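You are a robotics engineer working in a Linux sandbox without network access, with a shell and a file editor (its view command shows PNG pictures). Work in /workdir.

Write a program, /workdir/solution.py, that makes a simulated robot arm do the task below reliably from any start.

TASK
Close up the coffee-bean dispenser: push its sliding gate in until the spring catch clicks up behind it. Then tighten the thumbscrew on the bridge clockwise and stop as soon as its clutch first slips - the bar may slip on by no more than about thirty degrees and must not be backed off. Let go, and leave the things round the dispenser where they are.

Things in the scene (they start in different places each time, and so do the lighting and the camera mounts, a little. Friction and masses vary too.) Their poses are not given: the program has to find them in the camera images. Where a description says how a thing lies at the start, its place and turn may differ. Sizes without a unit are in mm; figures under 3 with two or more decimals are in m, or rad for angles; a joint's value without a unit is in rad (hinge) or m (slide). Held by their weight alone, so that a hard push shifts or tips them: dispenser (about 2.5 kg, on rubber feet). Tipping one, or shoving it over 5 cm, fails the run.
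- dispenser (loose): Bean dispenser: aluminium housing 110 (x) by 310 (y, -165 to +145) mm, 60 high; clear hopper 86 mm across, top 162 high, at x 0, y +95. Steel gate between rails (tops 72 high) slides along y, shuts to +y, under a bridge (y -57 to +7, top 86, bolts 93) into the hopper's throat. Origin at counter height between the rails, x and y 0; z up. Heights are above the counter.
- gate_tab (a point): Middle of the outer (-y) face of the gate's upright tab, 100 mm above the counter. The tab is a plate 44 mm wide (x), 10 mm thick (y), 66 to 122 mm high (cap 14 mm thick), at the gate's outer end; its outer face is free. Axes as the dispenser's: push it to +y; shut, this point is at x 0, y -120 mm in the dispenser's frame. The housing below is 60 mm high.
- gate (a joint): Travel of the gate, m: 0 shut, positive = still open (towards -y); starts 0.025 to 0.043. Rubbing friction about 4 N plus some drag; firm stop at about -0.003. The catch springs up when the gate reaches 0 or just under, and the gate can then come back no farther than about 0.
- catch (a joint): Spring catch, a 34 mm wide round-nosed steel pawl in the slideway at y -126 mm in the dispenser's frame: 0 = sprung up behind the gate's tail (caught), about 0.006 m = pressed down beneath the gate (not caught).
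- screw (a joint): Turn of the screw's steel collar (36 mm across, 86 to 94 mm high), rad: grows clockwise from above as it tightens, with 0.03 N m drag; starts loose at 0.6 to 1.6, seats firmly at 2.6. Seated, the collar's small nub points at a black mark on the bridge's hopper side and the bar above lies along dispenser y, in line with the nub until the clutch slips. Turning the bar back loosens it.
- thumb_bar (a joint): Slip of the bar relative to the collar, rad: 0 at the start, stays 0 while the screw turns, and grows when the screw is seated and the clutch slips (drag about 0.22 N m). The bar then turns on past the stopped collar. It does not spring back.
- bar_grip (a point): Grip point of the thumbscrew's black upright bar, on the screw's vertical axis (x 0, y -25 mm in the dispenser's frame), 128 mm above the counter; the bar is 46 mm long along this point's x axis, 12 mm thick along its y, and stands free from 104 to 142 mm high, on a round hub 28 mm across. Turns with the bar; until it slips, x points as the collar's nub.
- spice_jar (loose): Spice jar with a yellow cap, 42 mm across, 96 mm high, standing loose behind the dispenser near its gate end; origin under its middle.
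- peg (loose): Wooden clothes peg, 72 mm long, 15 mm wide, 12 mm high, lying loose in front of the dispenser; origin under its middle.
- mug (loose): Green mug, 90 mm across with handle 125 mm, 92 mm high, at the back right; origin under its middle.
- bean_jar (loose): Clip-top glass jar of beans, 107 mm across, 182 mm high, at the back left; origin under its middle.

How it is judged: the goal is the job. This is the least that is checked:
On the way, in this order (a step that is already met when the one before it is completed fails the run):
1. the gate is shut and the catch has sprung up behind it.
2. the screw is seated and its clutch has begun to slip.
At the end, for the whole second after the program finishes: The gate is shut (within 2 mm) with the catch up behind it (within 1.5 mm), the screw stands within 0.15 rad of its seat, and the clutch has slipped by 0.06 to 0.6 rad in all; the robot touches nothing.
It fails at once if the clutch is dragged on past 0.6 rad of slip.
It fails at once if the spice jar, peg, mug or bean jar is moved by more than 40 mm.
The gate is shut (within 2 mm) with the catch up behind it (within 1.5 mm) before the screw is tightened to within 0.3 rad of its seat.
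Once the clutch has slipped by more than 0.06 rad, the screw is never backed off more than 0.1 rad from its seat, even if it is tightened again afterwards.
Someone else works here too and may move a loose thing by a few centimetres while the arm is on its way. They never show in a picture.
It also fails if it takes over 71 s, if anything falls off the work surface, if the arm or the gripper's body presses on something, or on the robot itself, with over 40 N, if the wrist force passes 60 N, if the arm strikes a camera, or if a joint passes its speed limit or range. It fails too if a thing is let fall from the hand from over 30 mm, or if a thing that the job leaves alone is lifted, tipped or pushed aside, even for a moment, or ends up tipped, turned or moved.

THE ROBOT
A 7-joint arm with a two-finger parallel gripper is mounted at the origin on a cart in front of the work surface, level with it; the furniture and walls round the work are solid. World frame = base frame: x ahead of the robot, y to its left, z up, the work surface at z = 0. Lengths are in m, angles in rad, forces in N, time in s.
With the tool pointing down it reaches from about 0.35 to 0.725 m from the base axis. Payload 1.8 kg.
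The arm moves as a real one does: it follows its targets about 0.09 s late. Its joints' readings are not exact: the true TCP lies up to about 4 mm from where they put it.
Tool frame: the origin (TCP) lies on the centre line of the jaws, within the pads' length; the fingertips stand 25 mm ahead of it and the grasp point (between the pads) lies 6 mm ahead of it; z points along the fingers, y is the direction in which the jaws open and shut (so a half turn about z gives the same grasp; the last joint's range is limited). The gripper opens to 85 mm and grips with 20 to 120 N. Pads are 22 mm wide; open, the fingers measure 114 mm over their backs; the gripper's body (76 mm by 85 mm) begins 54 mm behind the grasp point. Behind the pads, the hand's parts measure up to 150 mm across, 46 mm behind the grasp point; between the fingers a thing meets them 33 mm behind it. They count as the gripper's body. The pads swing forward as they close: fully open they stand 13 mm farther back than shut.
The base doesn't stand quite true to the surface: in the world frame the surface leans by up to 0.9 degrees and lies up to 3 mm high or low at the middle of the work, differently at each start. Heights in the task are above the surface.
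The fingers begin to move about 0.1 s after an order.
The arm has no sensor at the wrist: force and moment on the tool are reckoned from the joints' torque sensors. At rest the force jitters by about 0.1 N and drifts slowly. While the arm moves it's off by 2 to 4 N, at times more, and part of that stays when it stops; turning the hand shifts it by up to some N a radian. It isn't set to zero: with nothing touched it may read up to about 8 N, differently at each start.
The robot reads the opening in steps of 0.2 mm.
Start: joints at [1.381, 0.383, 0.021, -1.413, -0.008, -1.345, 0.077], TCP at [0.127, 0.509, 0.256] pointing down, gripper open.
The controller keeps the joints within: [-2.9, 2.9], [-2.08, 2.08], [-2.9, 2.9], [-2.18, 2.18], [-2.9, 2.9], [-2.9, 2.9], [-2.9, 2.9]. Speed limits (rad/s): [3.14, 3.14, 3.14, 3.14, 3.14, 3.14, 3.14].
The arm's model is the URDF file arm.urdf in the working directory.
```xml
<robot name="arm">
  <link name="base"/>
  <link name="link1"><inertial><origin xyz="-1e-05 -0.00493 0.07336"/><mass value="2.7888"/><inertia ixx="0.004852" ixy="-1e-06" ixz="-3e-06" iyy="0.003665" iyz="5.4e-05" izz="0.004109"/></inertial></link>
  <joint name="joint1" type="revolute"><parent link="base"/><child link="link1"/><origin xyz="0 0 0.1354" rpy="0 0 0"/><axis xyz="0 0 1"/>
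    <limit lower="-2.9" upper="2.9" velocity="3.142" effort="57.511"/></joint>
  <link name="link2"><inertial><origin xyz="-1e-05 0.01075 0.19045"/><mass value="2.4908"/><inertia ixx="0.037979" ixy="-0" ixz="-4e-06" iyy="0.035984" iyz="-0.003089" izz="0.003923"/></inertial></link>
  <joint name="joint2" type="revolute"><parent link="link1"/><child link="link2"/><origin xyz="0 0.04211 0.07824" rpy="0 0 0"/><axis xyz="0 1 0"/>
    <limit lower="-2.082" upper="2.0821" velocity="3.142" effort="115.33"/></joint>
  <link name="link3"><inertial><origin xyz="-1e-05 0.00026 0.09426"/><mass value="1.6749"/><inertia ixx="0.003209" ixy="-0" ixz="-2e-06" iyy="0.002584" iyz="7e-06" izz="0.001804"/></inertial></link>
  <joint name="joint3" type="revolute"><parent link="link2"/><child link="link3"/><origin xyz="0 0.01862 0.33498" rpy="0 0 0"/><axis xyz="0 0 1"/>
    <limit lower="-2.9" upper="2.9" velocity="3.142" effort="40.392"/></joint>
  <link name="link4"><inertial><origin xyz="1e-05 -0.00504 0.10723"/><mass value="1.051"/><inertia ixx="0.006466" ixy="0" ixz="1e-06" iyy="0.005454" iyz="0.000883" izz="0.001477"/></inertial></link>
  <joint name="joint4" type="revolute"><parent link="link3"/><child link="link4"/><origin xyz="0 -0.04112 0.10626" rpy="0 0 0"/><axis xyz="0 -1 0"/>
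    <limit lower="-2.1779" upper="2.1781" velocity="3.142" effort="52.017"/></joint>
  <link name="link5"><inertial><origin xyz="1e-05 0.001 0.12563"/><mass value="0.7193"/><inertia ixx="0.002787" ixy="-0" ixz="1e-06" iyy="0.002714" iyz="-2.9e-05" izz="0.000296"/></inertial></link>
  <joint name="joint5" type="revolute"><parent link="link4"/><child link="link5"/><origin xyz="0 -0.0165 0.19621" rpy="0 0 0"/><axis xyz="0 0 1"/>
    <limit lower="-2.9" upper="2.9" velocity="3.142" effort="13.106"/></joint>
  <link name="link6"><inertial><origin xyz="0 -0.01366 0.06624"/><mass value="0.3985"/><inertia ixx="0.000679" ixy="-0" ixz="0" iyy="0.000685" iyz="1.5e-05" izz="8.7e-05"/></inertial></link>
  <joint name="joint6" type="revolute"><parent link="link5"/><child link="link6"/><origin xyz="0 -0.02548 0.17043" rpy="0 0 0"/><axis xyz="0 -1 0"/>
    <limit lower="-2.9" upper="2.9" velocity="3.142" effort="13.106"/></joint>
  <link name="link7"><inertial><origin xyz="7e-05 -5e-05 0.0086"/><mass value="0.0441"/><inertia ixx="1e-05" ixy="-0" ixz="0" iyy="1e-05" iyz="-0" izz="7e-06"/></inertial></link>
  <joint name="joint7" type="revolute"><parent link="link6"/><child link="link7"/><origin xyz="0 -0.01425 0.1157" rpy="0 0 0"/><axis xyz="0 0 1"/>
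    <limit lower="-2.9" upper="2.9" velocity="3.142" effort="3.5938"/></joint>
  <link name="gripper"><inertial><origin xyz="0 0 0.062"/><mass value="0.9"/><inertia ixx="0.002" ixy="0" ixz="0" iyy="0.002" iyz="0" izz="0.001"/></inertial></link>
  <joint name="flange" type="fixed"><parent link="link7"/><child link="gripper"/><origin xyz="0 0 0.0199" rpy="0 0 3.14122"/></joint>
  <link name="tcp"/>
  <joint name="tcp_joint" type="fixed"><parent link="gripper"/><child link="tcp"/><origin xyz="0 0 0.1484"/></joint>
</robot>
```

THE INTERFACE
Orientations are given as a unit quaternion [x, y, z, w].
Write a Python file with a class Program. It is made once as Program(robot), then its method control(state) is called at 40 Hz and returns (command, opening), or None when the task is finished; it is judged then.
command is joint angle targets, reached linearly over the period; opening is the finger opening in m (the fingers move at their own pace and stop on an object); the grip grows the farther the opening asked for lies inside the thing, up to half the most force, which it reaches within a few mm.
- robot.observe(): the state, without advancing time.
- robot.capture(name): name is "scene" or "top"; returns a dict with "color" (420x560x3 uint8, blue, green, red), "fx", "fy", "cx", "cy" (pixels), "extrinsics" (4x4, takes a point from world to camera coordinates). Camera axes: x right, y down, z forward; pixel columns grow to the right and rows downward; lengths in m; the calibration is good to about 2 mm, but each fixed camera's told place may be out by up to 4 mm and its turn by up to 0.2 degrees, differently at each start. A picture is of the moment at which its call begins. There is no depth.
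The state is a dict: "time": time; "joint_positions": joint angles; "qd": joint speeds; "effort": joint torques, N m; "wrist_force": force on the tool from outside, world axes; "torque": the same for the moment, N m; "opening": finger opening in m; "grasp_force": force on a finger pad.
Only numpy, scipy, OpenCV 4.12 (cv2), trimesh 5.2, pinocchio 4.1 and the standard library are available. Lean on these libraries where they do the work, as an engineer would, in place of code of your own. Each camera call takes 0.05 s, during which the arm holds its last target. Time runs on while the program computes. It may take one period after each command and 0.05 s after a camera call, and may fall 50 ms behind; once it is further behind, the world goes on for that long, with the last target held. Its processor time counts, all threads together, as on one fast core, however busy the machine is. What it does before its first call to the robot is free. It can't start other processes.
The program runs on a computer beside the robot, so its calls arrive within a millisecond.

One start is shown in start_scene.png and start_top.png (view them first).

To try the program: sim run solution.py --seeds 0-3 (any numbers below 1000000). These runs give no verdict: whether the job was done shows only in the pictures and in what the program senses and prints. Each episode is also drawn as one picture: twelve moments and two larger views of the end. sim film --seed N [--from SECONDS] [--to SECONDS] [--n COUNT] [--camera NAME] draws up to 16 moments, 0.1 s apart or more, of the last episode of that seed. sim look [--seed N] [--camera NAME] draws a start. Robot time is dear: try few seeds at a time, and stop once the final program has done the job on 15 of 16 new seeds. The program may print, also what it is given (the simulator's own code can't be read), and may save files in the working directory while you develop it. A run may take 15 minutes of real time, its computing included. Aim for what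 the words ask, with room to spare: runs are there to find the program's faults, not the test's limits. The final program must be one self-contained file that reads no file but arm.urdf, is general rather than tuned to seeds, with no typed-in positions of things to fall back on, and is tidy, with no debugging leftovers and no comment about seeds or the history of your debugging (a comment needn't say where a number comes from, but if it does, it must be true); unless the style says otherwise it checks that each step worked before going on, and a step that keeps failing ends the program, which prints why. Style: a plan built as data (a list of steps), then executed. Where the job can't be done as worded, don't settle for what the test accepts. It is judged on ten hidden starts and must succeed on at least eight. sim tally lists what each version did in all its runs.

View /workdir/start_scene.png

View /workdir/start_top.png

```bash
cd /workdir; ls -la; cat arm.urdf | head -50; sim --help; nproc; python3 --version
```

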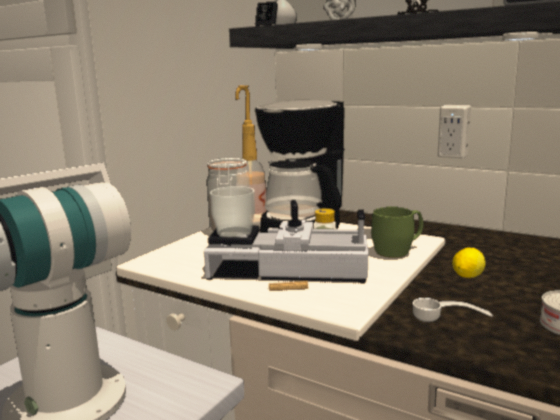

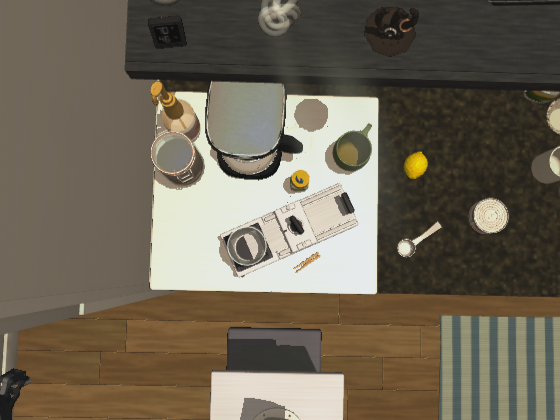

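```text
total 596
drwxr-xr-x  3 agent agent   4096 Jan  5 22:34 .
drwxr-xr-x 23 root  root    4096 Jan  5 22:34 ..
-rw-r--r--  1 agent agent   3451 Jan  1  1970 arm.urdf
drwxr-xr-x  2 agent agent   4096 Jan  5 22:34 pics
-rw-r--r--  1 agent agent 329822 Jan  1  1970 start_scene.png
-rw-r--r--  1 agent agent 258404 Jan  1  1970 start_top.png
<robot name="arm">
  <link name="base"/>
  <link name="link1"><inertial><origin xyz="-1e-05 -0.00493 0.07336"/><mass value="2.7888"/><inertia ixx="0.004852" ixy="-1e-06" ixz="-3e-06" iyy="0.003665" iyz="5.4e-05" izz="0.004109"/></inertial></link>
  <joint name="joint1" type="revolute"><parent link="base"/><child link="link1"/><origin xyz="0 0 0.1354" rpy="0 0 0"/><axis xyz="0 0 1"/>
    <limit lower="-2.9" upper="2.9" velocity="3.142" effort="57.511"/></joint>
  <link name="link2"><inertial><origin xyz="-1e-05 0.01075 0.19045"/><mass value="2.4908"/><inertia ixx="0.037979" ixy="-0" ixz="-4e-06" iyy="0.035984" iyz="-0.003089" izz="0.003923"/></inertial></link>
  <joint name="joint2" type="revolute"><parent link="link1"/><child link="link2"/><origin xyz="0 0.04211 0.07824" rpy="0 0 0"/><axis xyz="0 1 0"/>
    <limit lower="-2.082" upper="2.0821" velocity="3.142" effort="115.33"/></joint>
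  <link name="link3"><inertial><origin xyz="-1e-05 0.00026 0.09426"/><mass value="1.6749"/><inertia ixx="0.003209" ixy="-0" ixz="-2e-06" iyy="0.002584" iyz="7e-06" izz="0.001804"/></inertial></link>
  <joint name="joint3" type="revolute"><parent link="link2"/><child link="link3"/><origin xyz="0 0.01862 0.33498" rpy="0 0 0"/><axis xyz="0 0 1"/>
    <limit lower="-2.9" upper="2.9" velocity="3.142" effort="40.392"/></joint>
  <link name="link4"><inertial><origin xyz="1e-05 -0.00504 0.10723"/><mass value="1.051"/><inertia ixx="0.006466" ixy="0" ixz="1e-06" iyy="0.005454" iyz="0.000883" izz="0.001477"/></inertial></link>
  <joint name="joint4" type="revolute"><parent link="link3"/><child link="link4"/><origin xyz="0 -0.04112 0.10626" rpy="0 0 0"/><axis xyz="0 -1 0"/>
    <limit lower="-2.1779" upper="2.1781" velocity="3.142" effort="52.017"/></joint>
  <link name="link5"><inertial><origin xyz="1e-05 0.001 0.12563"/><mass value="0.7193"/><inertia ixx="0.002787" ixy="-0" ixz="1e-06" iyy="0.002714" iyz="-2.9e-05" izz="0.000296"/></inertial></link>
  <joint name="joint5" type="revolute"><parent link="link4"/><child link="link5"/><origin xyz="0 -0.0165 0.19621" rpy="0 0 0"/><axis xyz="0 0 1"/>
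    <limit lower="-2.9" upper="2.9" velocity="3.142" effort="13.106"/></joint>
  <link name="link6"><inertial><origin xyz="0 -0.01366 0.06624"/><mass value="0.3985"/><inertia ixx="0.000679" ixy="-0" ixz="0" iyy="0.000685" iyz="1.5e-05" izz="8.7e-05"/></inertial></link>
  <joint name="joint6" type="revolute"><parent link="link5"/><child link="link6"/><origin xyz="0 -0.02548 0.17043" rpy="0 0 0"/><axis xyz="0 -1 0"/>
    <limit lower="-2.9" upper="2.9" velocity="3.142" effort="13.106"/></joint>
  <link name="link7"><inertial><origin xyz="7e-05 -5e-05 0.0086"/><mass value="0.0441"/><inertia ixx="1e-05" ixy="-0" ixz="0" iyy="1e-05" iyz="-0" izz="7e-06"/></inertial></link>
  <joint name="joint7" type="revolute"><parent link="link6"/><child link="link7"/><origin xyz="0 -0.01425 0.1157" rpy="0 0 0"/><axis xyz="0 0 1"/>
    <limit lower="-2.9" upper="2.9" velocity="3.142" effort="3.5938"/></joint>
  <link name="gripper"><inertial><origin xyz="0 0 0.062"/><mass value="0.9"/><inertia ixx="0.002" ixy="0" ixz="0" iyy="0.002" iyz="0" izz="0.001"/></inertial></link>
  <joint name="flange" type="fixed"><parent link="link7"/><child link="gripper"/><origin xyz="0 0 0.0199" rpy="0 0 3.14122"/></joint>
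  <link name="tcp"/>
  <joint name="tcp_joint" type="fixed"><parent link="gripper"/><child link="tcp"/><origin xyz="0 0 0.1484"/></joint>
</robot>usage: sim [-h] {run,look,film,tally} ...

positional arguments:
  {run,look,film,tally}

options:
  -h, --help            show this help message and exit
4
Python 3.13.15
```

```bash
cd /workdir; for c in run look film tally; do sim $c --help; done; sim look --seed 1; ls pics; python3 -c "
import cv2
a=cv2.imread('start_top.png');b=cv2.imread('start_scene.png');print(a.shape)
cv2.imwrite('/tmp/a.png',cv2.resize(a[155:295,205:385],None,fx=7,fy=7,interpolation=cv2.INTER_CUBIC))
cv2.imwrite('/tmp/b.png',cv2.resize(b[170:300,195:385],None,fx=7,fy=7,interpolation=cv2.INTER_CUBIC))"
```

View /tmp/a.png

View /tmp/b.png

```text
usage: sim run [-h] [--seeds SEEDS] [--film] program

positional arguments:
  program

options:
  -h, --help     show this help message and exit
  --seeds SEEDS
  --film
usage: sim look [-h] [--seed SEED] [--camera CAMERA]

options:
  -h, --help       show this help message and exit
  --seed SEED
  --camera CAMERA
usage: sim film [-h] [--seed SEED] [--from START] [--to STOP] [--n N]
                [--camera CAMERA]

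options:
  -h, --help       show this help message and exit
  --seed SEED
  --from START
  --to STOP
  --n N
  --camera CAMERA
usage: sim tally [-h] [program]

positional arguments:
  program

options:
  -h, --help  show this help message and exit
picture: /workdir/pics/look_1.png
look_1.png
(420, 560, 3)
```

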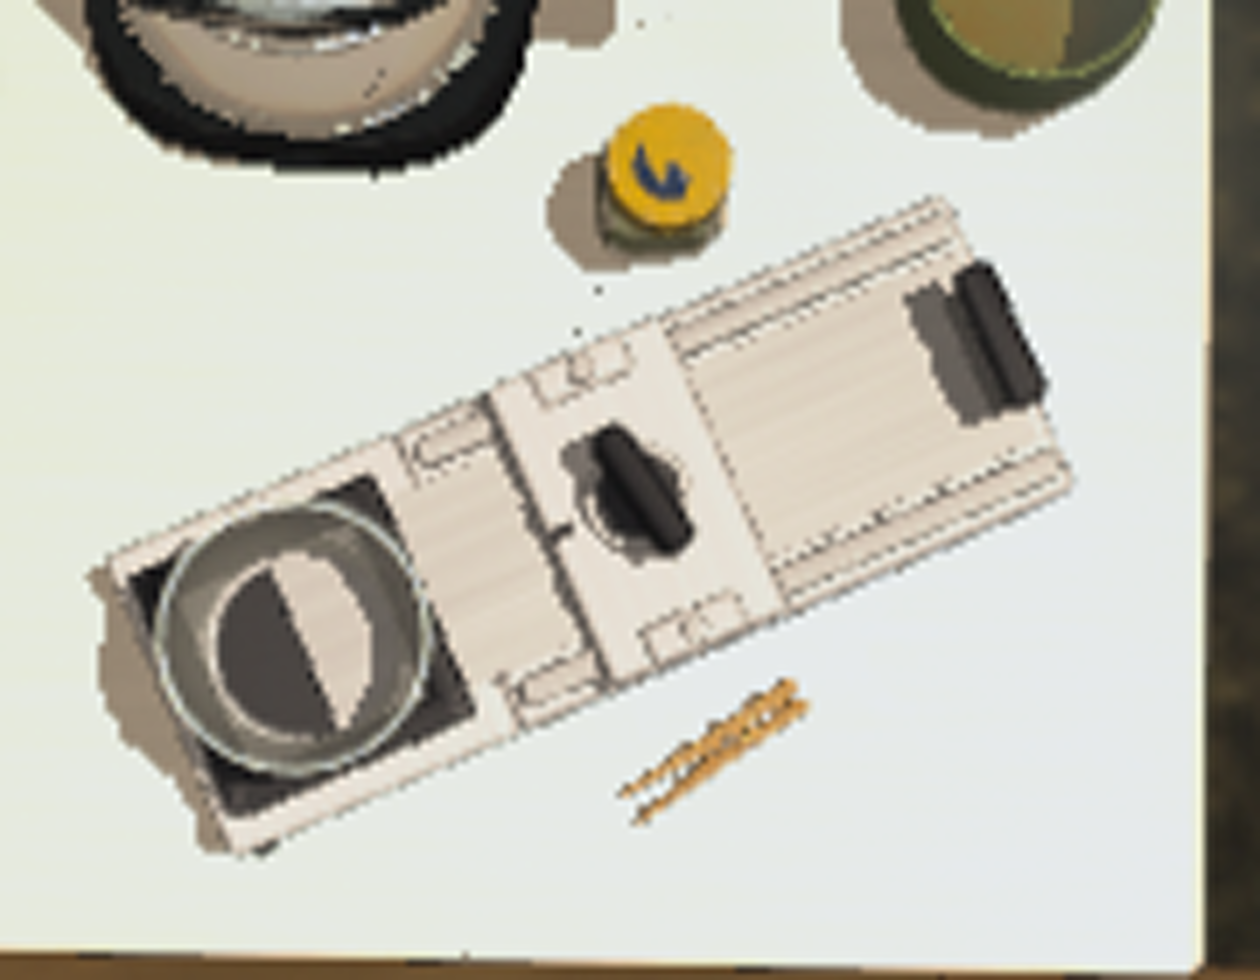

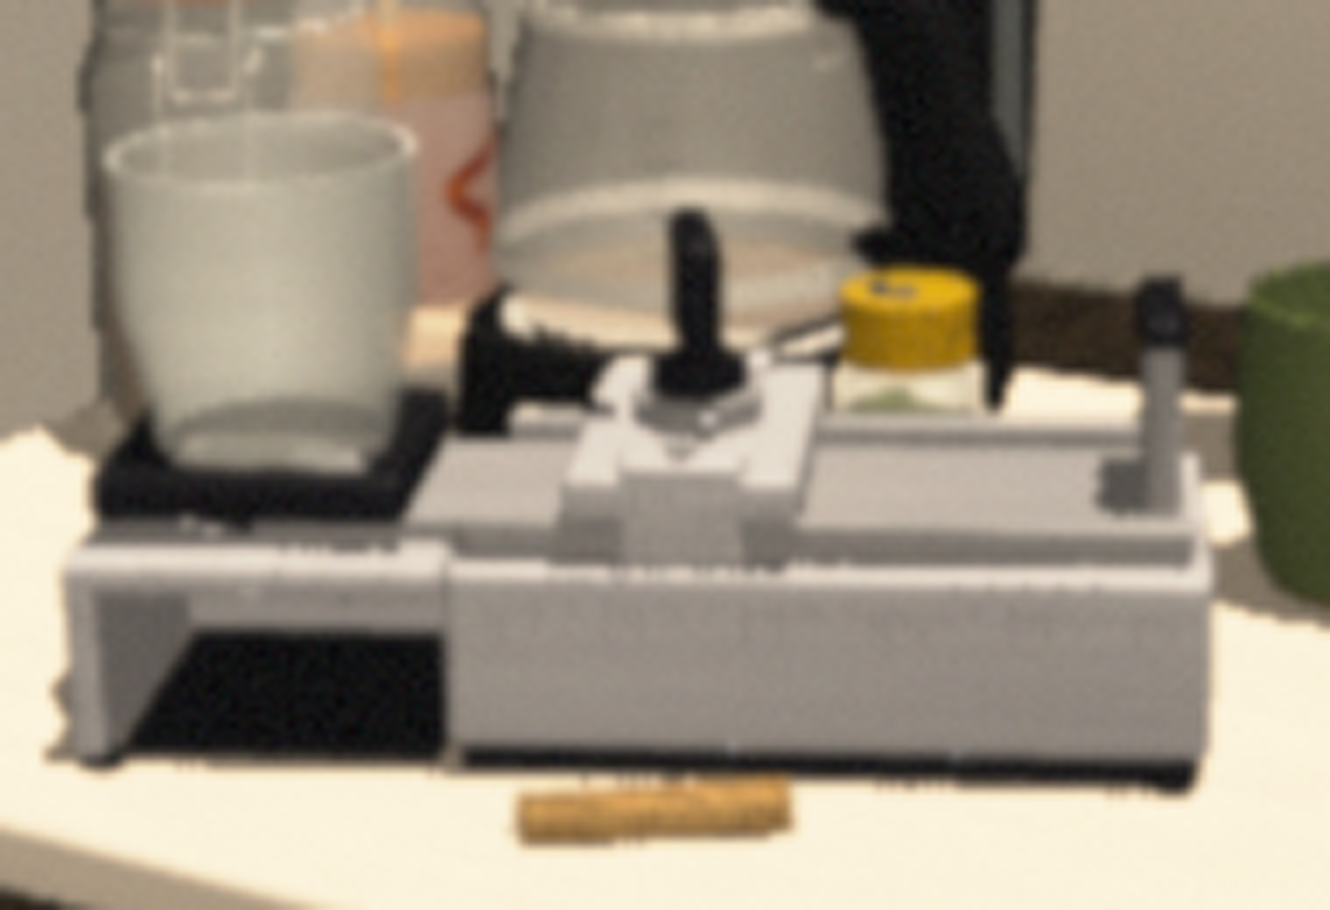

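```bash
cd /workdir; mkdir -p data; cat > grab.py <<'E'
import numpy as np, pickle, os, time
class Program:
    def __init__(s, robot): s.r=robot
    def control(s, st):
        d={n:s.r.capture(n) for n in ('top','scene')}
        d['state']=st
        k='%08x'%(abs(hash(d['top']['extrinsics'].tobytes() if hasattr(d['top']['extrinsics'],'tobytes') else str(d['top']['extrinsics'])))%2**32)
        pickle.dump(d,open('data/g_%s.pkl'%k,'wb'))
        print(k)
        np.set_printoptions(precision=4,suppress=True)
        for n in ('top','scene'):
            c=d[n];print(n,c['fx'],c['fy'],c['cx'],c['cy'],np.linalg.inv(c['extrinsics'])[:3].ravel())
        print(st)
        return None
E
time sim run grab.py --seeds 0-7; ls data pics
```

View /workdir/pics/look_1.png

```text
seed 0: ran (1.4 s)
  peaks (forces smoothed over 0.04 s; joint_speed as a share of its limit): {'wrist_N': 0.06, 'joint_speed': 0.0}
  printed:
    5dbea9b5
    top 586.0856576028964 586.0856576028964 282.5463423391779 217.34013539272158 [ 0.0041 -0.9956  0.094   0.4152 -1.     -0.0035  0.0068  0.0171 -0.0064
     -0.0941 -0.9955  1.412 ]
    scene 509.25223952850376 509.25223952850376 281.64950294752816 204.79525477196702 [ 0.5164 -0.239   0.8223 -0.3177 -0.8555 -0.1021  0.5076 -0.5199 -0.0373
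     -0.9656 -0.2572  0.3618]
    {'time': 0.0, 'joint_positions': array([ 1.3811,  0.3833,  0.0258, -1.4173, -0.0012, -1.3422,  0.0729]), 'qd': array([-0.0039, -0.002 , -0.003 , -0.0006,  0.0082,  0.0051,  0.0009]), 'effort': array([  0.8589, -25.1931,  -0.0899,   7.8153,   0.2348,  -1.115 ,
            -0.1199]), 'wrist_force': array([ 2.6955,  2.9391, -4.7801]), 'torque': array([ 0.3889, -0.6689, -0.1928]), 'grasp_force': 0.0, 'opening': 0.0855}
seed 1: ran (1.4 s)
  peaks (forces smoothed over 0.04 s; joint_speed as a share of its limit): {'wrist_N': 1.03, 'joint_speed': 0.03}
  printed:
    fe2c30cc
    top 586.0856576028964 586.0856576028964 282.5463423391779 217.34013539272158 [-0.0193 -0.9982  0.0572  0.4346 -0.9998  0.0188 -0.0087  0.0186  0.0076
     -0.0573 -0.9983  1.4074]
    scene 509.25223952850376 509.25223952850376 281.64950294752816 204.79525477196702 [ 0.5212 -0.2393  0.8192 -0.2979 -0.8534 -0.1354  0.5034 -0.4988 -0.0096
     -0.9615 -0.2748  0.3785]
    {'time': 0.0, 'joint_positions': array([ 1.3836,  0.3888,  0.026 , -1.4136, -0.0032, -1.3422,  0.0812]), 'qd': array([-0.0274,  0.002 ,  0.0001,  0.0109,  0.0596, -0.0104,  0.0028]), 'effort': array([  0.0585, -17.4869,  -0.1757,  12.0851,  -0.4005,   0.7001,
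            -0.1061]), 'wrist_force': array([-0.1816, -4.4002, -1.2757]), 'torque': array([-0.2054,  0.0532, -0.1692]), 'grasp_force': 0.0, 'opening': 0.0855}
seed 2: ran (1.4 s)
  peaks (forces smoothed over 0.04 s; joint_speed as a share of its limit): {'wrist_N': 0.16, 'joint_speed': 0.0}
  printed:
    c6c1036a
    top 586.0856576028964 586.0856576028964 282.5463423391779 217.34013539272158 [-0.029  -0.9953  0.0929  0.3978 -0.9995  0.0303  0.0127 -0.0041 -0.0154
     -0.0925 -0.9956  1.4319]
    scene 509.25223952850376 509.25223952850376 281.64950294752816 204.79525477196702 [ 0.521  -0.2269  0.8229 -0.3228 -0.8536 -0.1343  0.5034 -0.5226 -0.0037
     -0.9646 -0.2636  0.3655]
    {'time': 0.0, 'joint_positions': array([ 1.3809,  0.3891,  0.0258, -1.4138, -0.0017, -1.3421,  0.0742]), 'qd': array([ 0.0004,  0.0021,  0.0023, -0.0029, -0.0022,  0.0024,  0.0005]), 'effort': array([ -0.2052, -20.0481,  -1.2467,  12.3712,  -0.8829,  -0.213 ,
            -0.0418]), 'wrist_force': array([-0.2216, -0.3627, -4.5275]), 'torque': array([ 0.1273,  0.3234, -0.0334]), 'grasp_force': 0.0, 'opening': 0.0855}
seed 3: ran (1.4 s)
  peaks (forces smoothed over 0.04 s; joint_speed as a share of its limit): {'wrist_N': 0.44, 'joint_speed': 0.02}
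  printed:
    b294c975
    top 586.0856576028964 586.0856576028964 282.5463423391779 217.34013539272158 [-0.0125 -0.9957  0.0922  0.3959 -0.9999  0.0133  0.0079  0.0041 -0.0091
     -0.092  -0.9957  1.4241]
    scene 509.25223952850376 509.25223952850376 281.64950294752816 204.79525477196702 [ 0.5423 -0.1928  0.8178 -0.3184 -0.8397 -0.1588  0.5194 -0.5092  0.0297
     -0.9683 -0.2479  0.3608]
    {'time': 0.0, 'joint_positions': array([ 1.3788,  0.3833,  0.0257, -1.4138, -0.0012, -1.3425,  0.077 ]), 'qd': array([ 0.0061,  0.0073,  0.0074, -0.0006,  0.035 , -0.0188,  0.    ]), 'effort': array([  1.1556, -21.4835,   0.1533,   9.4033,   0.0252,  -0.4454,
             0.0316]), 'wrist_force': array([1.8732, 1.0526, 2.2456]), 'torque': array([ 0.1496, -0.161 , -0.0544]), 'grasp_force': 0.0, 'opening': 0.0855}
seed 4: ran (1.4 s)
  peaks (forces smoothed over 0.04 s; joint_speed as a share of its limit): {'wrist_N': 0.55, 'joint_speed': 0.04}
  printed:
    ce3f1ec3
    top 586.0856576028964 586.0856576028964 282.5463423391779 217.34013539272158 [-0.0315 -0.9957  0.0875  0.4313 -0.9995  0.0306 -0.0115  0.0196  0.0088
     -0.0878 -0.9961  1.4077]
    scene 509.25223952850376 509.25223952850376 281.64950294752816 204.79525477196702 [ 0.5146 -0.2553  0.8186 -0.3027 -0.8574 -0.1563  0.4903 -0.4951  0.0028
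     -0.9541 -0.2993  0.3995]
    {'time': 0.0, 'joint_positions': array([ 1.3811,  0.3889,  0.0258, -1.4173, -0.0015, -1.3442,  0.0806]), 'qd': array([ 0.0007, -0.0051, -0.0028,  0.0028, -0.0556, -0.0004, -0.0003]), 'effort': array([ -2.9309, -17.9663,  -3.187 ,   8.6412,  -2.1955,   0.7125,
            -0.3766]), 'wrist_force': array([-5.8642, -1.4548, -1.2195]), 'torque': array([-0.148 ,  0.9106, -0.3465]), 'grasp_force': 0.0, 'opening': 0.0855}
seed 5: ran (1.4 s)
  peaks (forces smoothed over 0.04 s; joint_speed as a share of its limit): {'wrist_N': 0.02, 'joint_speed': 0.0}
  printed:
    f8b4282f
    top 586.0856576028964 586.0856576028964 282.5463423391779 217.34013539272158 [-0.0185 -0.9947  0.1015  0.3931 -0.9998  0.0195  0.009  -0.002  -0.0109
     -0.1013 -0.9948  1.4323]
    scene 509.25223952850376 509.25223952850376 281.64950294752816 204.79525477196702 [ 0.5101 -0.2126  0.8334 -0.3118 -0.8598 -0.0983  0.5011 -0.4951 -0.0246
     -0.9722 -0.2329  0.3583]
    {'time': 0.0, 'joint_positions': array([ 1.3823,  0.3833,  0.0258, -1.4137, -0.0012, -1.3423,  0.0712]), 'qd': array([-0.0022, -0.0038,  0.0013,  0.0008,  0.0059, -0.0044, -0.0023]), 'effort': array([ -0.5169, -23.4945,  -1.0156,  12.3847,  -0.1575,   1.163 ,
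             0.6669]), 'wrist_force': array([-0.2599, -3.1177, -0.9468]), 'torque': array([-0.8808, -0.1005,  0.5787]), 'grasp_force': 0.0, 'opening': 0.0855}
seed 6: ran (1.4 s)
  peaks (forces smoothed over 0.04 s; joint_speed as a share of its limit): {'wrist_N': 0.26, 'joint_speed': 0.01}
  printed:
    fe29d5db
    top 586.0856576028964 586.0856576028964 282.5463423391779 217.34013539272158 [ 0.023  -0.9968  0.0769  0.4167 -0.9997 -0.0224  0.0082 -0.0065 -0.0064
     -0.0771 -0.997   1.4363]
    scene 509.25223952850376 509.25223952850376 281.64950294752816 204.79525477196702 [ 0.5132 -0.2509  0.8208 -0.2963 -0.8578 -0.1191  0.4999 -0.4917 -0.0277
     -0.9607 -0.2764  0.3989]
    {'time': 0.0, 'joint_positions': array([ 1.3843,  0.3834,  0.026 , -1.4173,  0.0037, -1.3422,  0.0786]), 'qd': array([ 0.0015, -0.0024, -0.    , -0.0008,  0.0138, -0.0008,  0.0008]), 'effort': array([ -1.7389, -22.4981,  -2.2447,   5.6853,  -0.6499,  -1.2999,
             0.4401]), 'wrist_force': array([-0.6087,  4.6227,  0.3293]), 'torque': array([0.6434, 0.0556, 0.4176]), 'grasp_force': 0.0, 'opening': 0.0855}
seed 7: ran (1.4 s)
  peaks (forces smoothed over 0.04 s; joint_speed as a share of its limit): {'wrist_N': 0.19, 'joint_speed': 0.01}
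  printed:
    000573da
    top 586.0856576028964 586.0856576028964 282.5463423391779 217.34013539272158 [-0.0168 -0.9965  0.0815  0.4091 -0.9998  0.0156 -0.0152  0.0103  0.0139
     -0.0817 -0.9966  1.4032]
    scene 509.25223952850376 509.25223952850376 281.64950294752816 204.79525477196702 [ 0.5013 -0.2023  0.8413 -0.3337 -0.865  -0.0936  0.493  -0.5162 -0.021
     -0.9748 -0.2219  0.3505]
    {'time': 0.0, 'joint_positions': array([ 1.3796,  0.3891,  0.026 , -1.4137, -0.0015, -1.3423,  0.0744]), 'qd': array([ 0.0076, -0.0012,  0.0017,  0.002 , -0.0235,  0.0004, -0.0013]), 'effort': array([  1.1163, -17.6565,   0.1477,  11.6254,  -0.0248,   0.4971,
             0.1022]), 'wrist_force': array([ 1.1118, -3.1132,  0.0781]), 'torque': array([-0.3559, -0.1232,  0.0385]), 'grasp_force': 0.0, 'opening': 0.0855}
8 run
data:
g_000573da.pkl
g_5dbea9b5.pkl
g_b294c975.pkl
g_c6c1036a.pkl
g_ce3f1ec3.pkl
g_f8b4282f.pkl
g_fe29d5db.pkl
g_fe2c30cc.pkl

pics:
look_1.png

real	0m11.654s
user	0m0.025s
sys	0m0.016s
```

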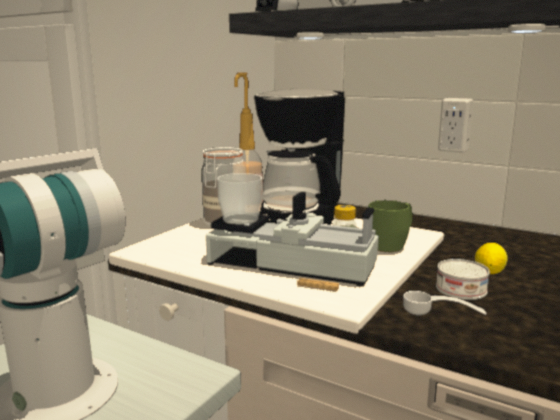

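```bash
cd /workdir; i=0; for k in 5dbea9b5 fe2c30cc c6c1036a b294c975 ce3f1ec3 f8b4282f fe29d5db 000573da; do mv data/g_$k.pkl data/s$i.pkl; i=$((i+1)); done
cat > /tmp/m.py <<'E'
import pickle,cv2,numpy as np
D=[pickle.load(open(f'data/s{i}.pkl','rb')) for i in range(8)]
T=[cv2.resize(d['top']['color'][120:310,180:410],None,fx=2.2,fy=2.2,interpolation=cv2.INTER_CUBIC) for d in D]
S=[cv2.resize(d['scene']['color'][150:320,180:430],None,fx=2,fy=2,interpolation=cv2.INTER_CUBIC) for d in D]
g=lambda L:np.vstack([np.hstack((L+[L[0]*0])[i:i+3]) for i in (0,3,6)])
cv2.imwrite('/tmp/a.png',g(T));cv2.imwrite('/tmp/b.png',g(S))
E
python3 /tmp/m.py
```

View /tmp/a.png

View /tmp/b.png

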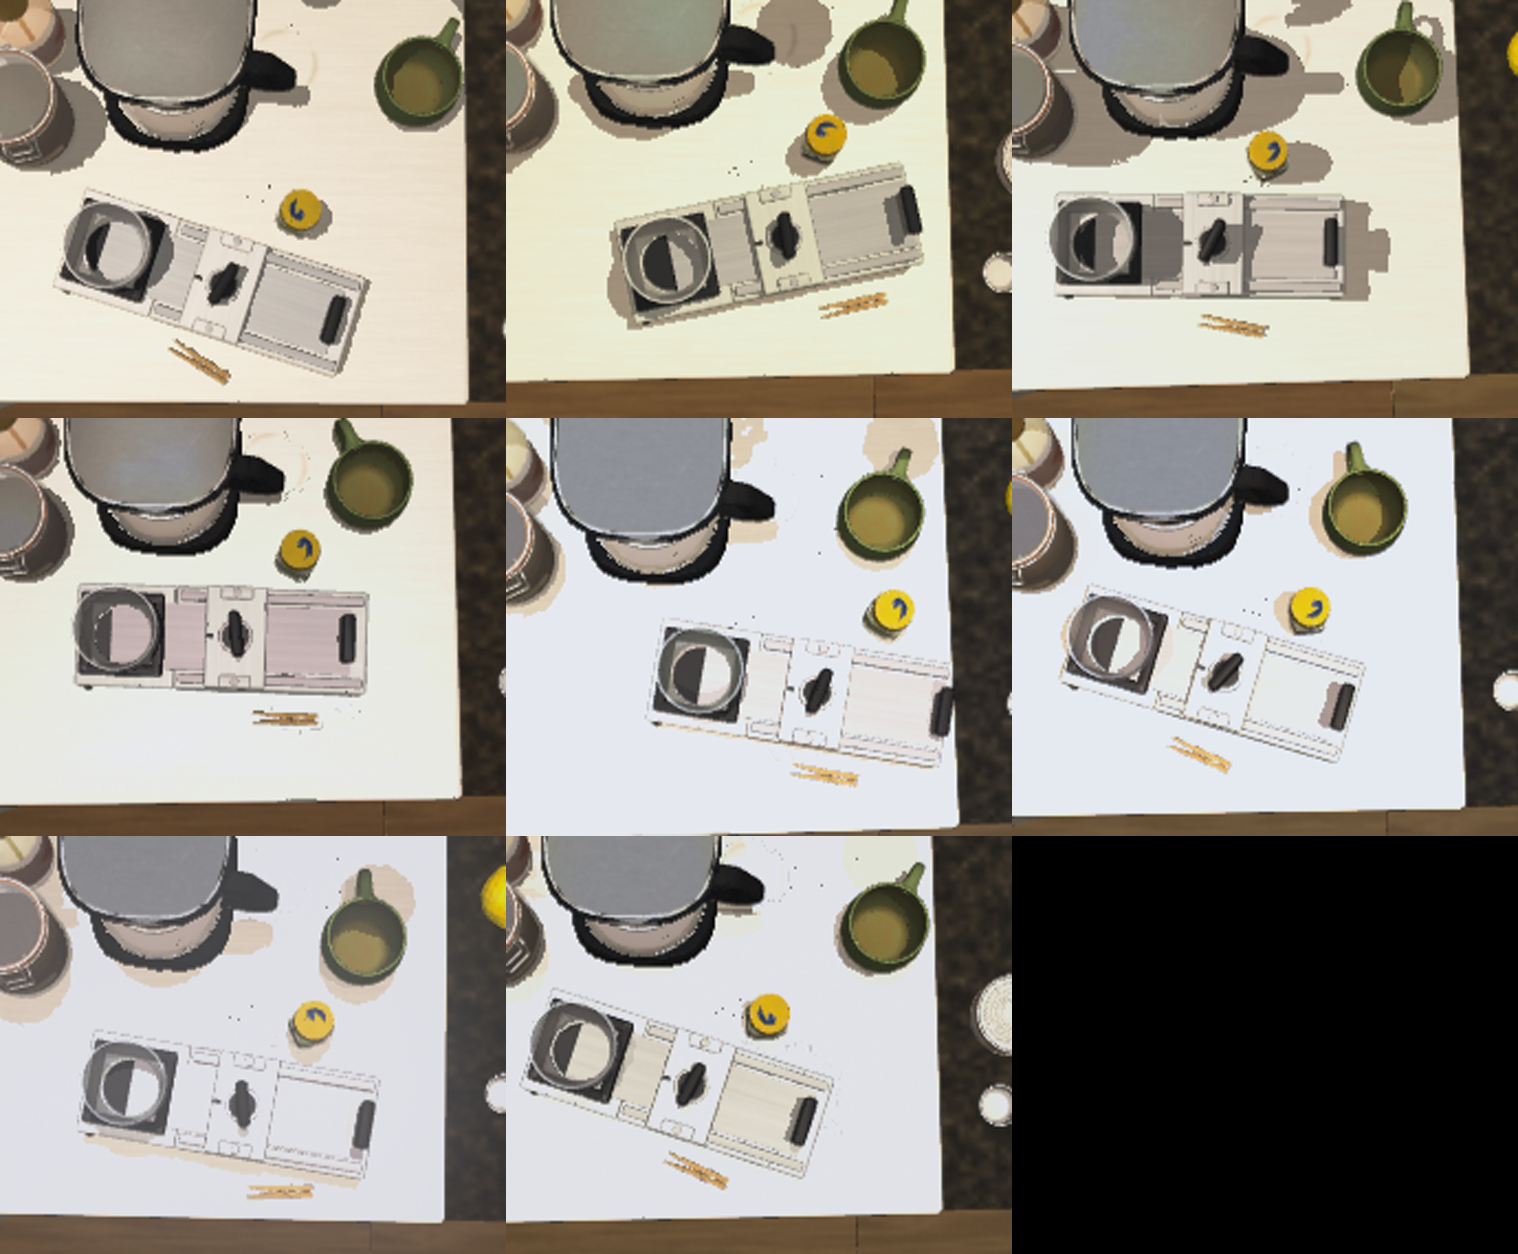

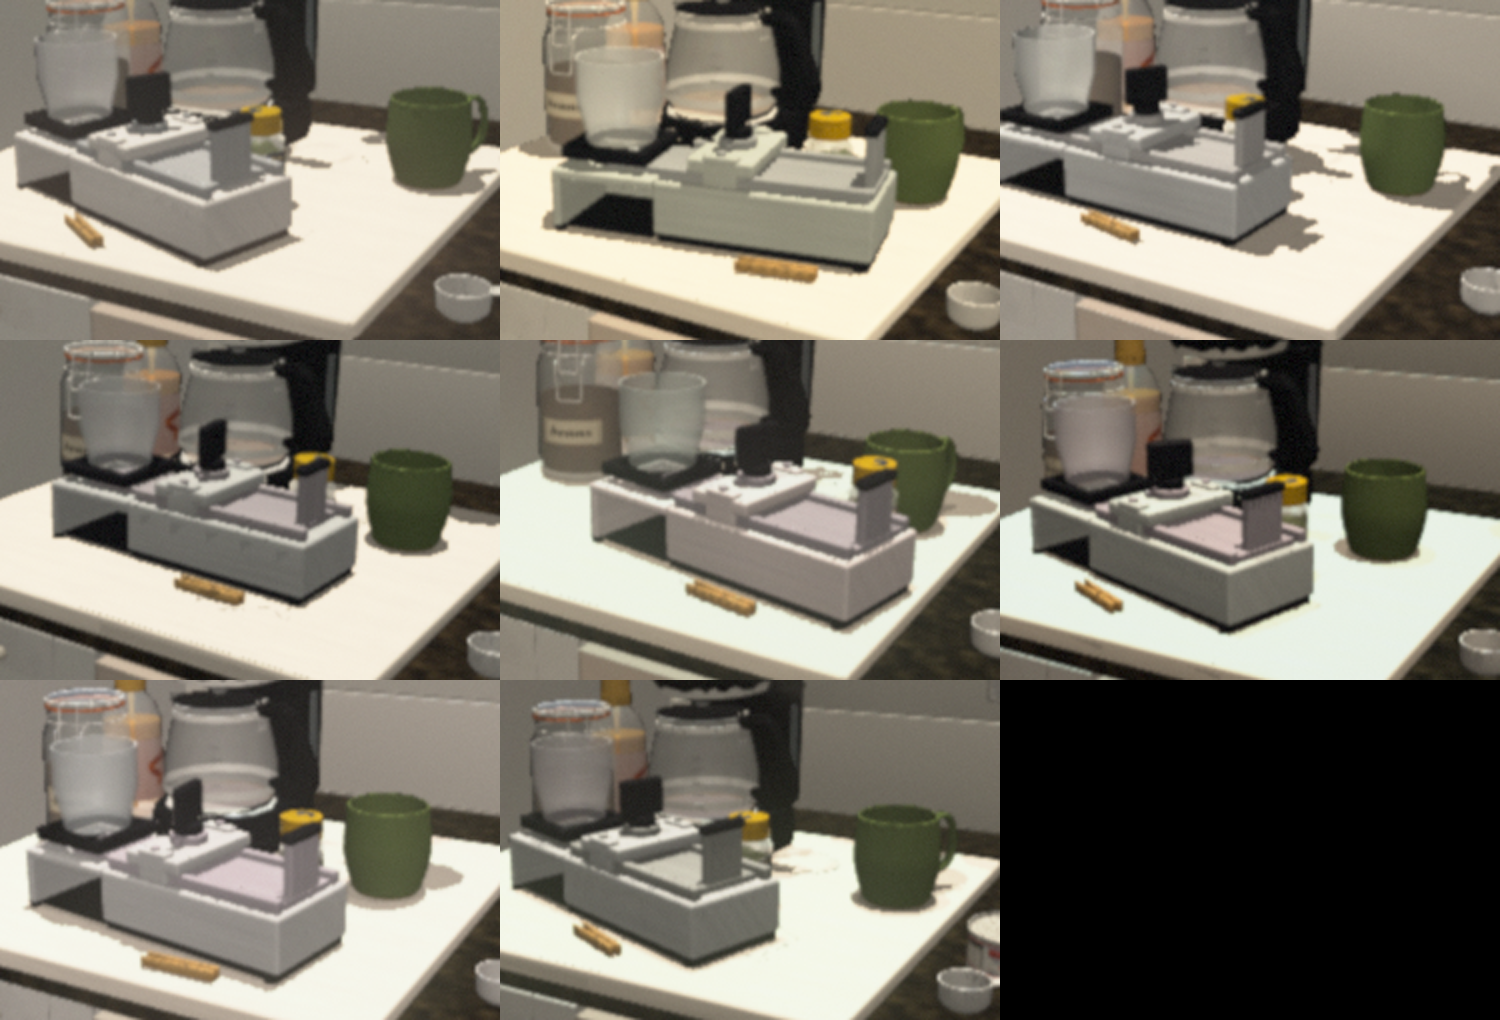

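```bash
cd /workdir; cat > /tmp/m.py <<'E'
import pickle,cv2,numpy as np
d=pickle.load(open('data/s1.pkl','rb'))
g=lambda a:(255*(a/255.)**0.7).astype(np.uint8)
cv2.imwrite('/tmp/a.png',cv2.resize(g(d['top']['color']),None,fx=2.5,fy=2.5,interpolation=cv2.INTER_CUBIC))
cv2.imwrite('/tmp/b.png',cv2.resize(g(d['scene']['color']),None,fx=2.5,fy=2.5,interpolation=cv2.INTER_CUBIC))
E
python3 /tmp/m.py
```

View /tmp/a.png

View /tmp/b.png

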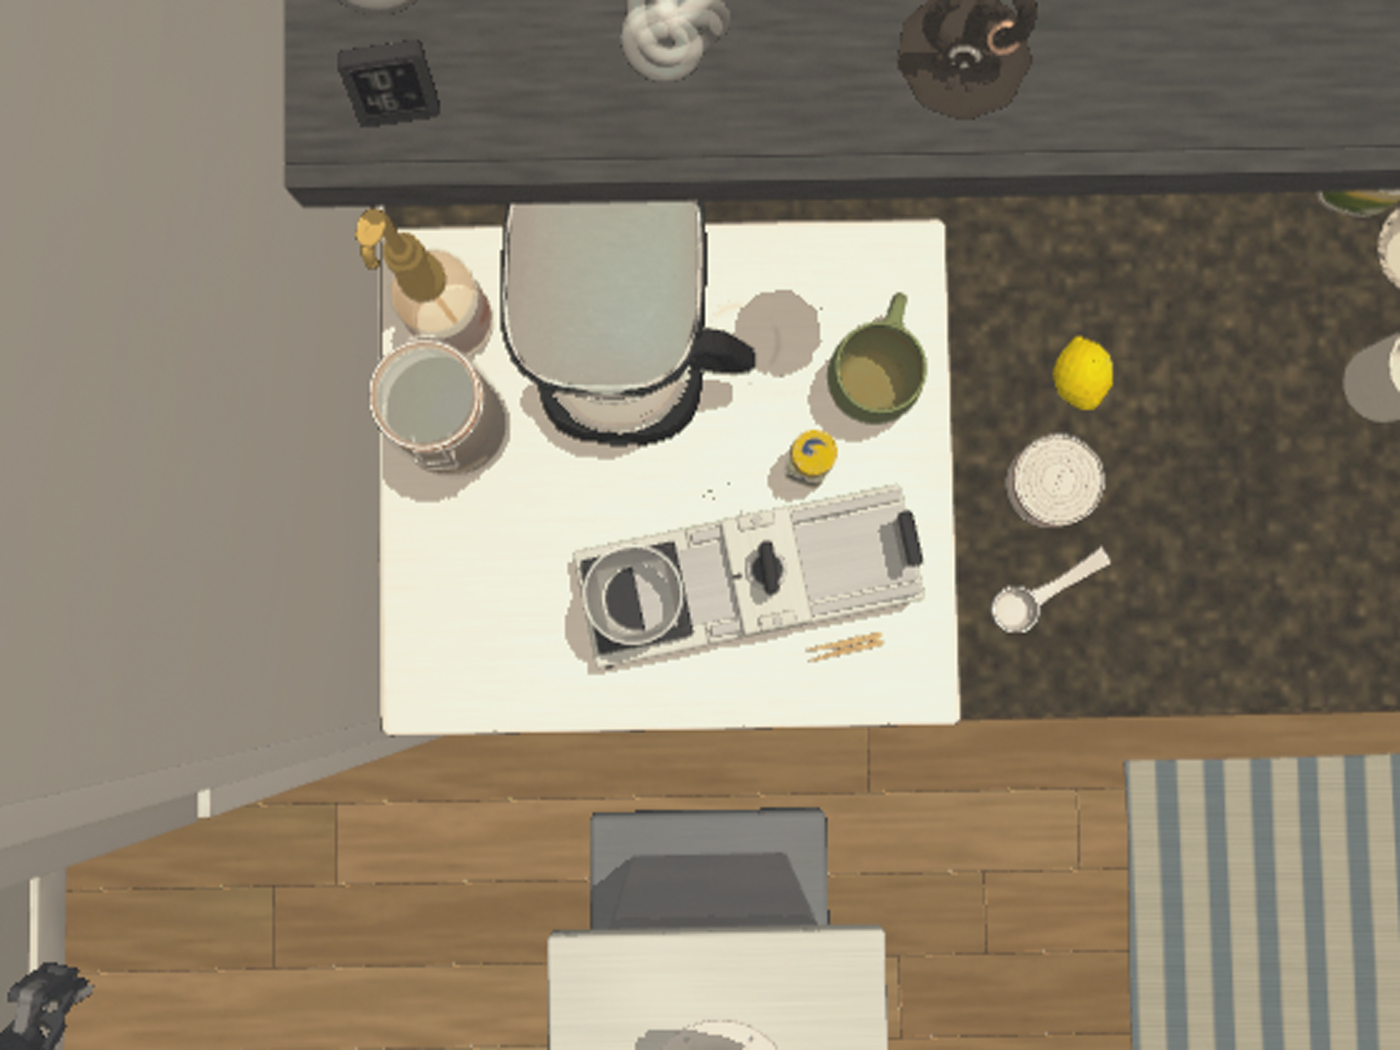

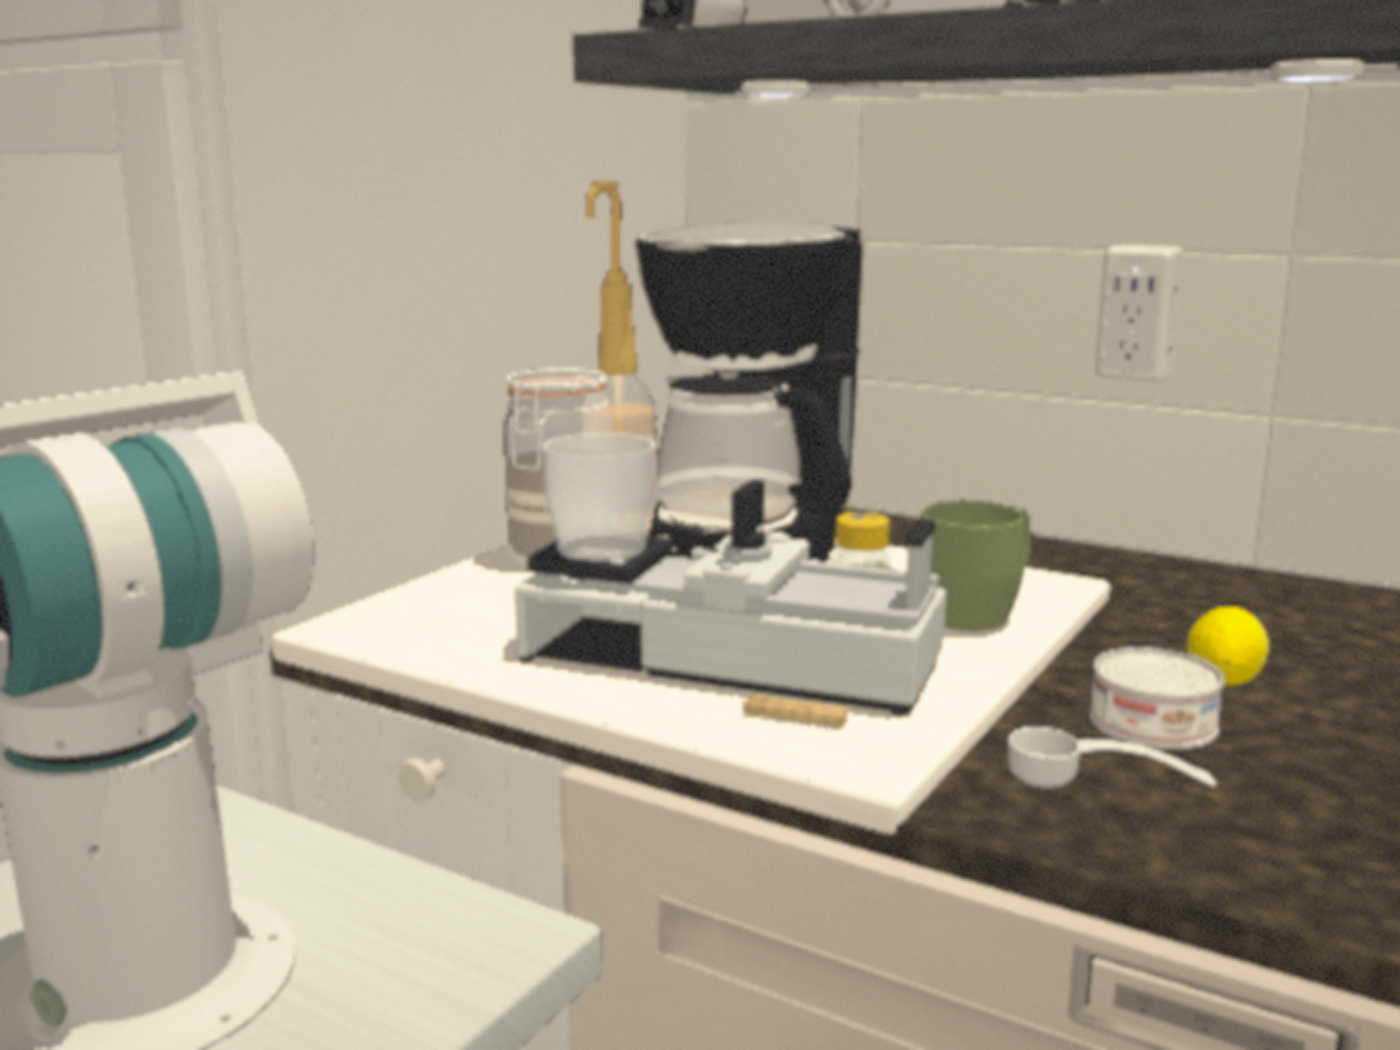

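```bash
cd /workdir; cat > /tmp/t.py <<'E'
import pickle,cv2,numpy as np
np.set_printoptions(precision=3,suppress=True)
d=pickle.load(open('data/s1.pkl','rb'))
def ray(n,u,v):
    c=d[n];T=np.linalg.inv(c['extrinsics']);u=(u+.5)/2.5-.5;v=(v+.5)/2.5-.5
    r=T[:3,:3]@[(u-c['cx'])/c['fx'],(v-c['cy'])/c['fy'],1];return T[:3,3],r/np.linalg.norm(r)
def tri(a,b,k=3):
    o,r=ray('top',*a);p,s=ray('scene',*b)
    t=np.linalg.lstsq(np.c_[r[:k],-s[:k]],(p-o)[:k],rcond=None)[0];return o+t[0]*r,p+t[1]*s
print('board FL',tri((383,735),(272,637)),'FR',tri((960,720),(897,808)),'BR',tri((944,220),(1110,580)))
print('shelf',tri((303,207),(576,80)))
for a in [(0,805),(0,850),(65,866),(200,820)]:
  for b in [(228,150),(190,150)]: print('wall',a,b,tri(a,b,2))
print('coffee',tri((600,390),(680,243)))
import pinocchio as pin
m=pin.buildModelFromUrdf('arm.urdf');da=m.createData()
pin.framesForwardKinematics(m,da,d['state']['joint_positions'])
for i in range(1,8):print(i,da.oMi[i].translation)
print(da.oMf[m.getFrameId('tcp')])
E
python3 /tmp/t.py
```

```text
board FL (array([0.339, 0.319, 0.   ]), array([ 0.345,  0.313, -0.001])) FR (array([ 0.342, -0.233, -0.003]), array([ 0.344, -0.237, -0.002])) BR (array([ 0.829, -0.232, -0.005]), array([ 0.831, -0.238, -0.003]))
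shelf (array([0.72 , 0.275, 0.443]), array([0.725, 0.268, 0.442]))
wall (0, 805) (228, 150) (array([0.363, 0.324, 0.759]), array([0.363, 0.324, 0.381]))
wall (0, 805) (190, 150) (array([0.355, 0.358, 0.688]), array([0.355, 0.358, 0.381]))
wall (0, 850) (228, 150) (array([0.349, 0.307, 0.796]), array([0.349, 0.307, 0.381]))
wall (0, 850) (190, 150) (array([0.34 , 0.337, 0.731]), array([0.34 , 0.337, 0.381]))
wall (65, 866) (228, 150) (array([0.338, 0.292, 0.767]), array([0.338, 0.292, 0.381]))
wall (65, 866) (190, 150) (array([0.327, 0.321, 0.7  ]), array([0.327, 0.321, 0.381]))
wall (200, 820) (228, 150) (array([0.336, 0.29 , 0.602]), array([0.336, 0.29 , 0.381]))
wall (200, 820) (190, 150) (array([0.325, 0.318, 0.517]), array([0.325, 0.318, 0.381]))
coffee (array([0.617, 0.088, 0.303]), array([0.618, 0.086, 0.303]))
1 [0.    0.    0.135]
2 [-0.041  0.008  0.214]
3 [-0.036  0.136  0.524]
4 [0.012 0.169 0.622]
5 [0.059 0.355 0.576]
6 [0.111 0.514 0.537]
7 [0.124 0.512 0.421]
  R =
   0.240738    0.970564 -0.00710364
   0.970584   -0.240757 -0.00183708
-0.00349325 -0.00645242   -0.999973
  p = 0.122612 0.511623 0.252981
```

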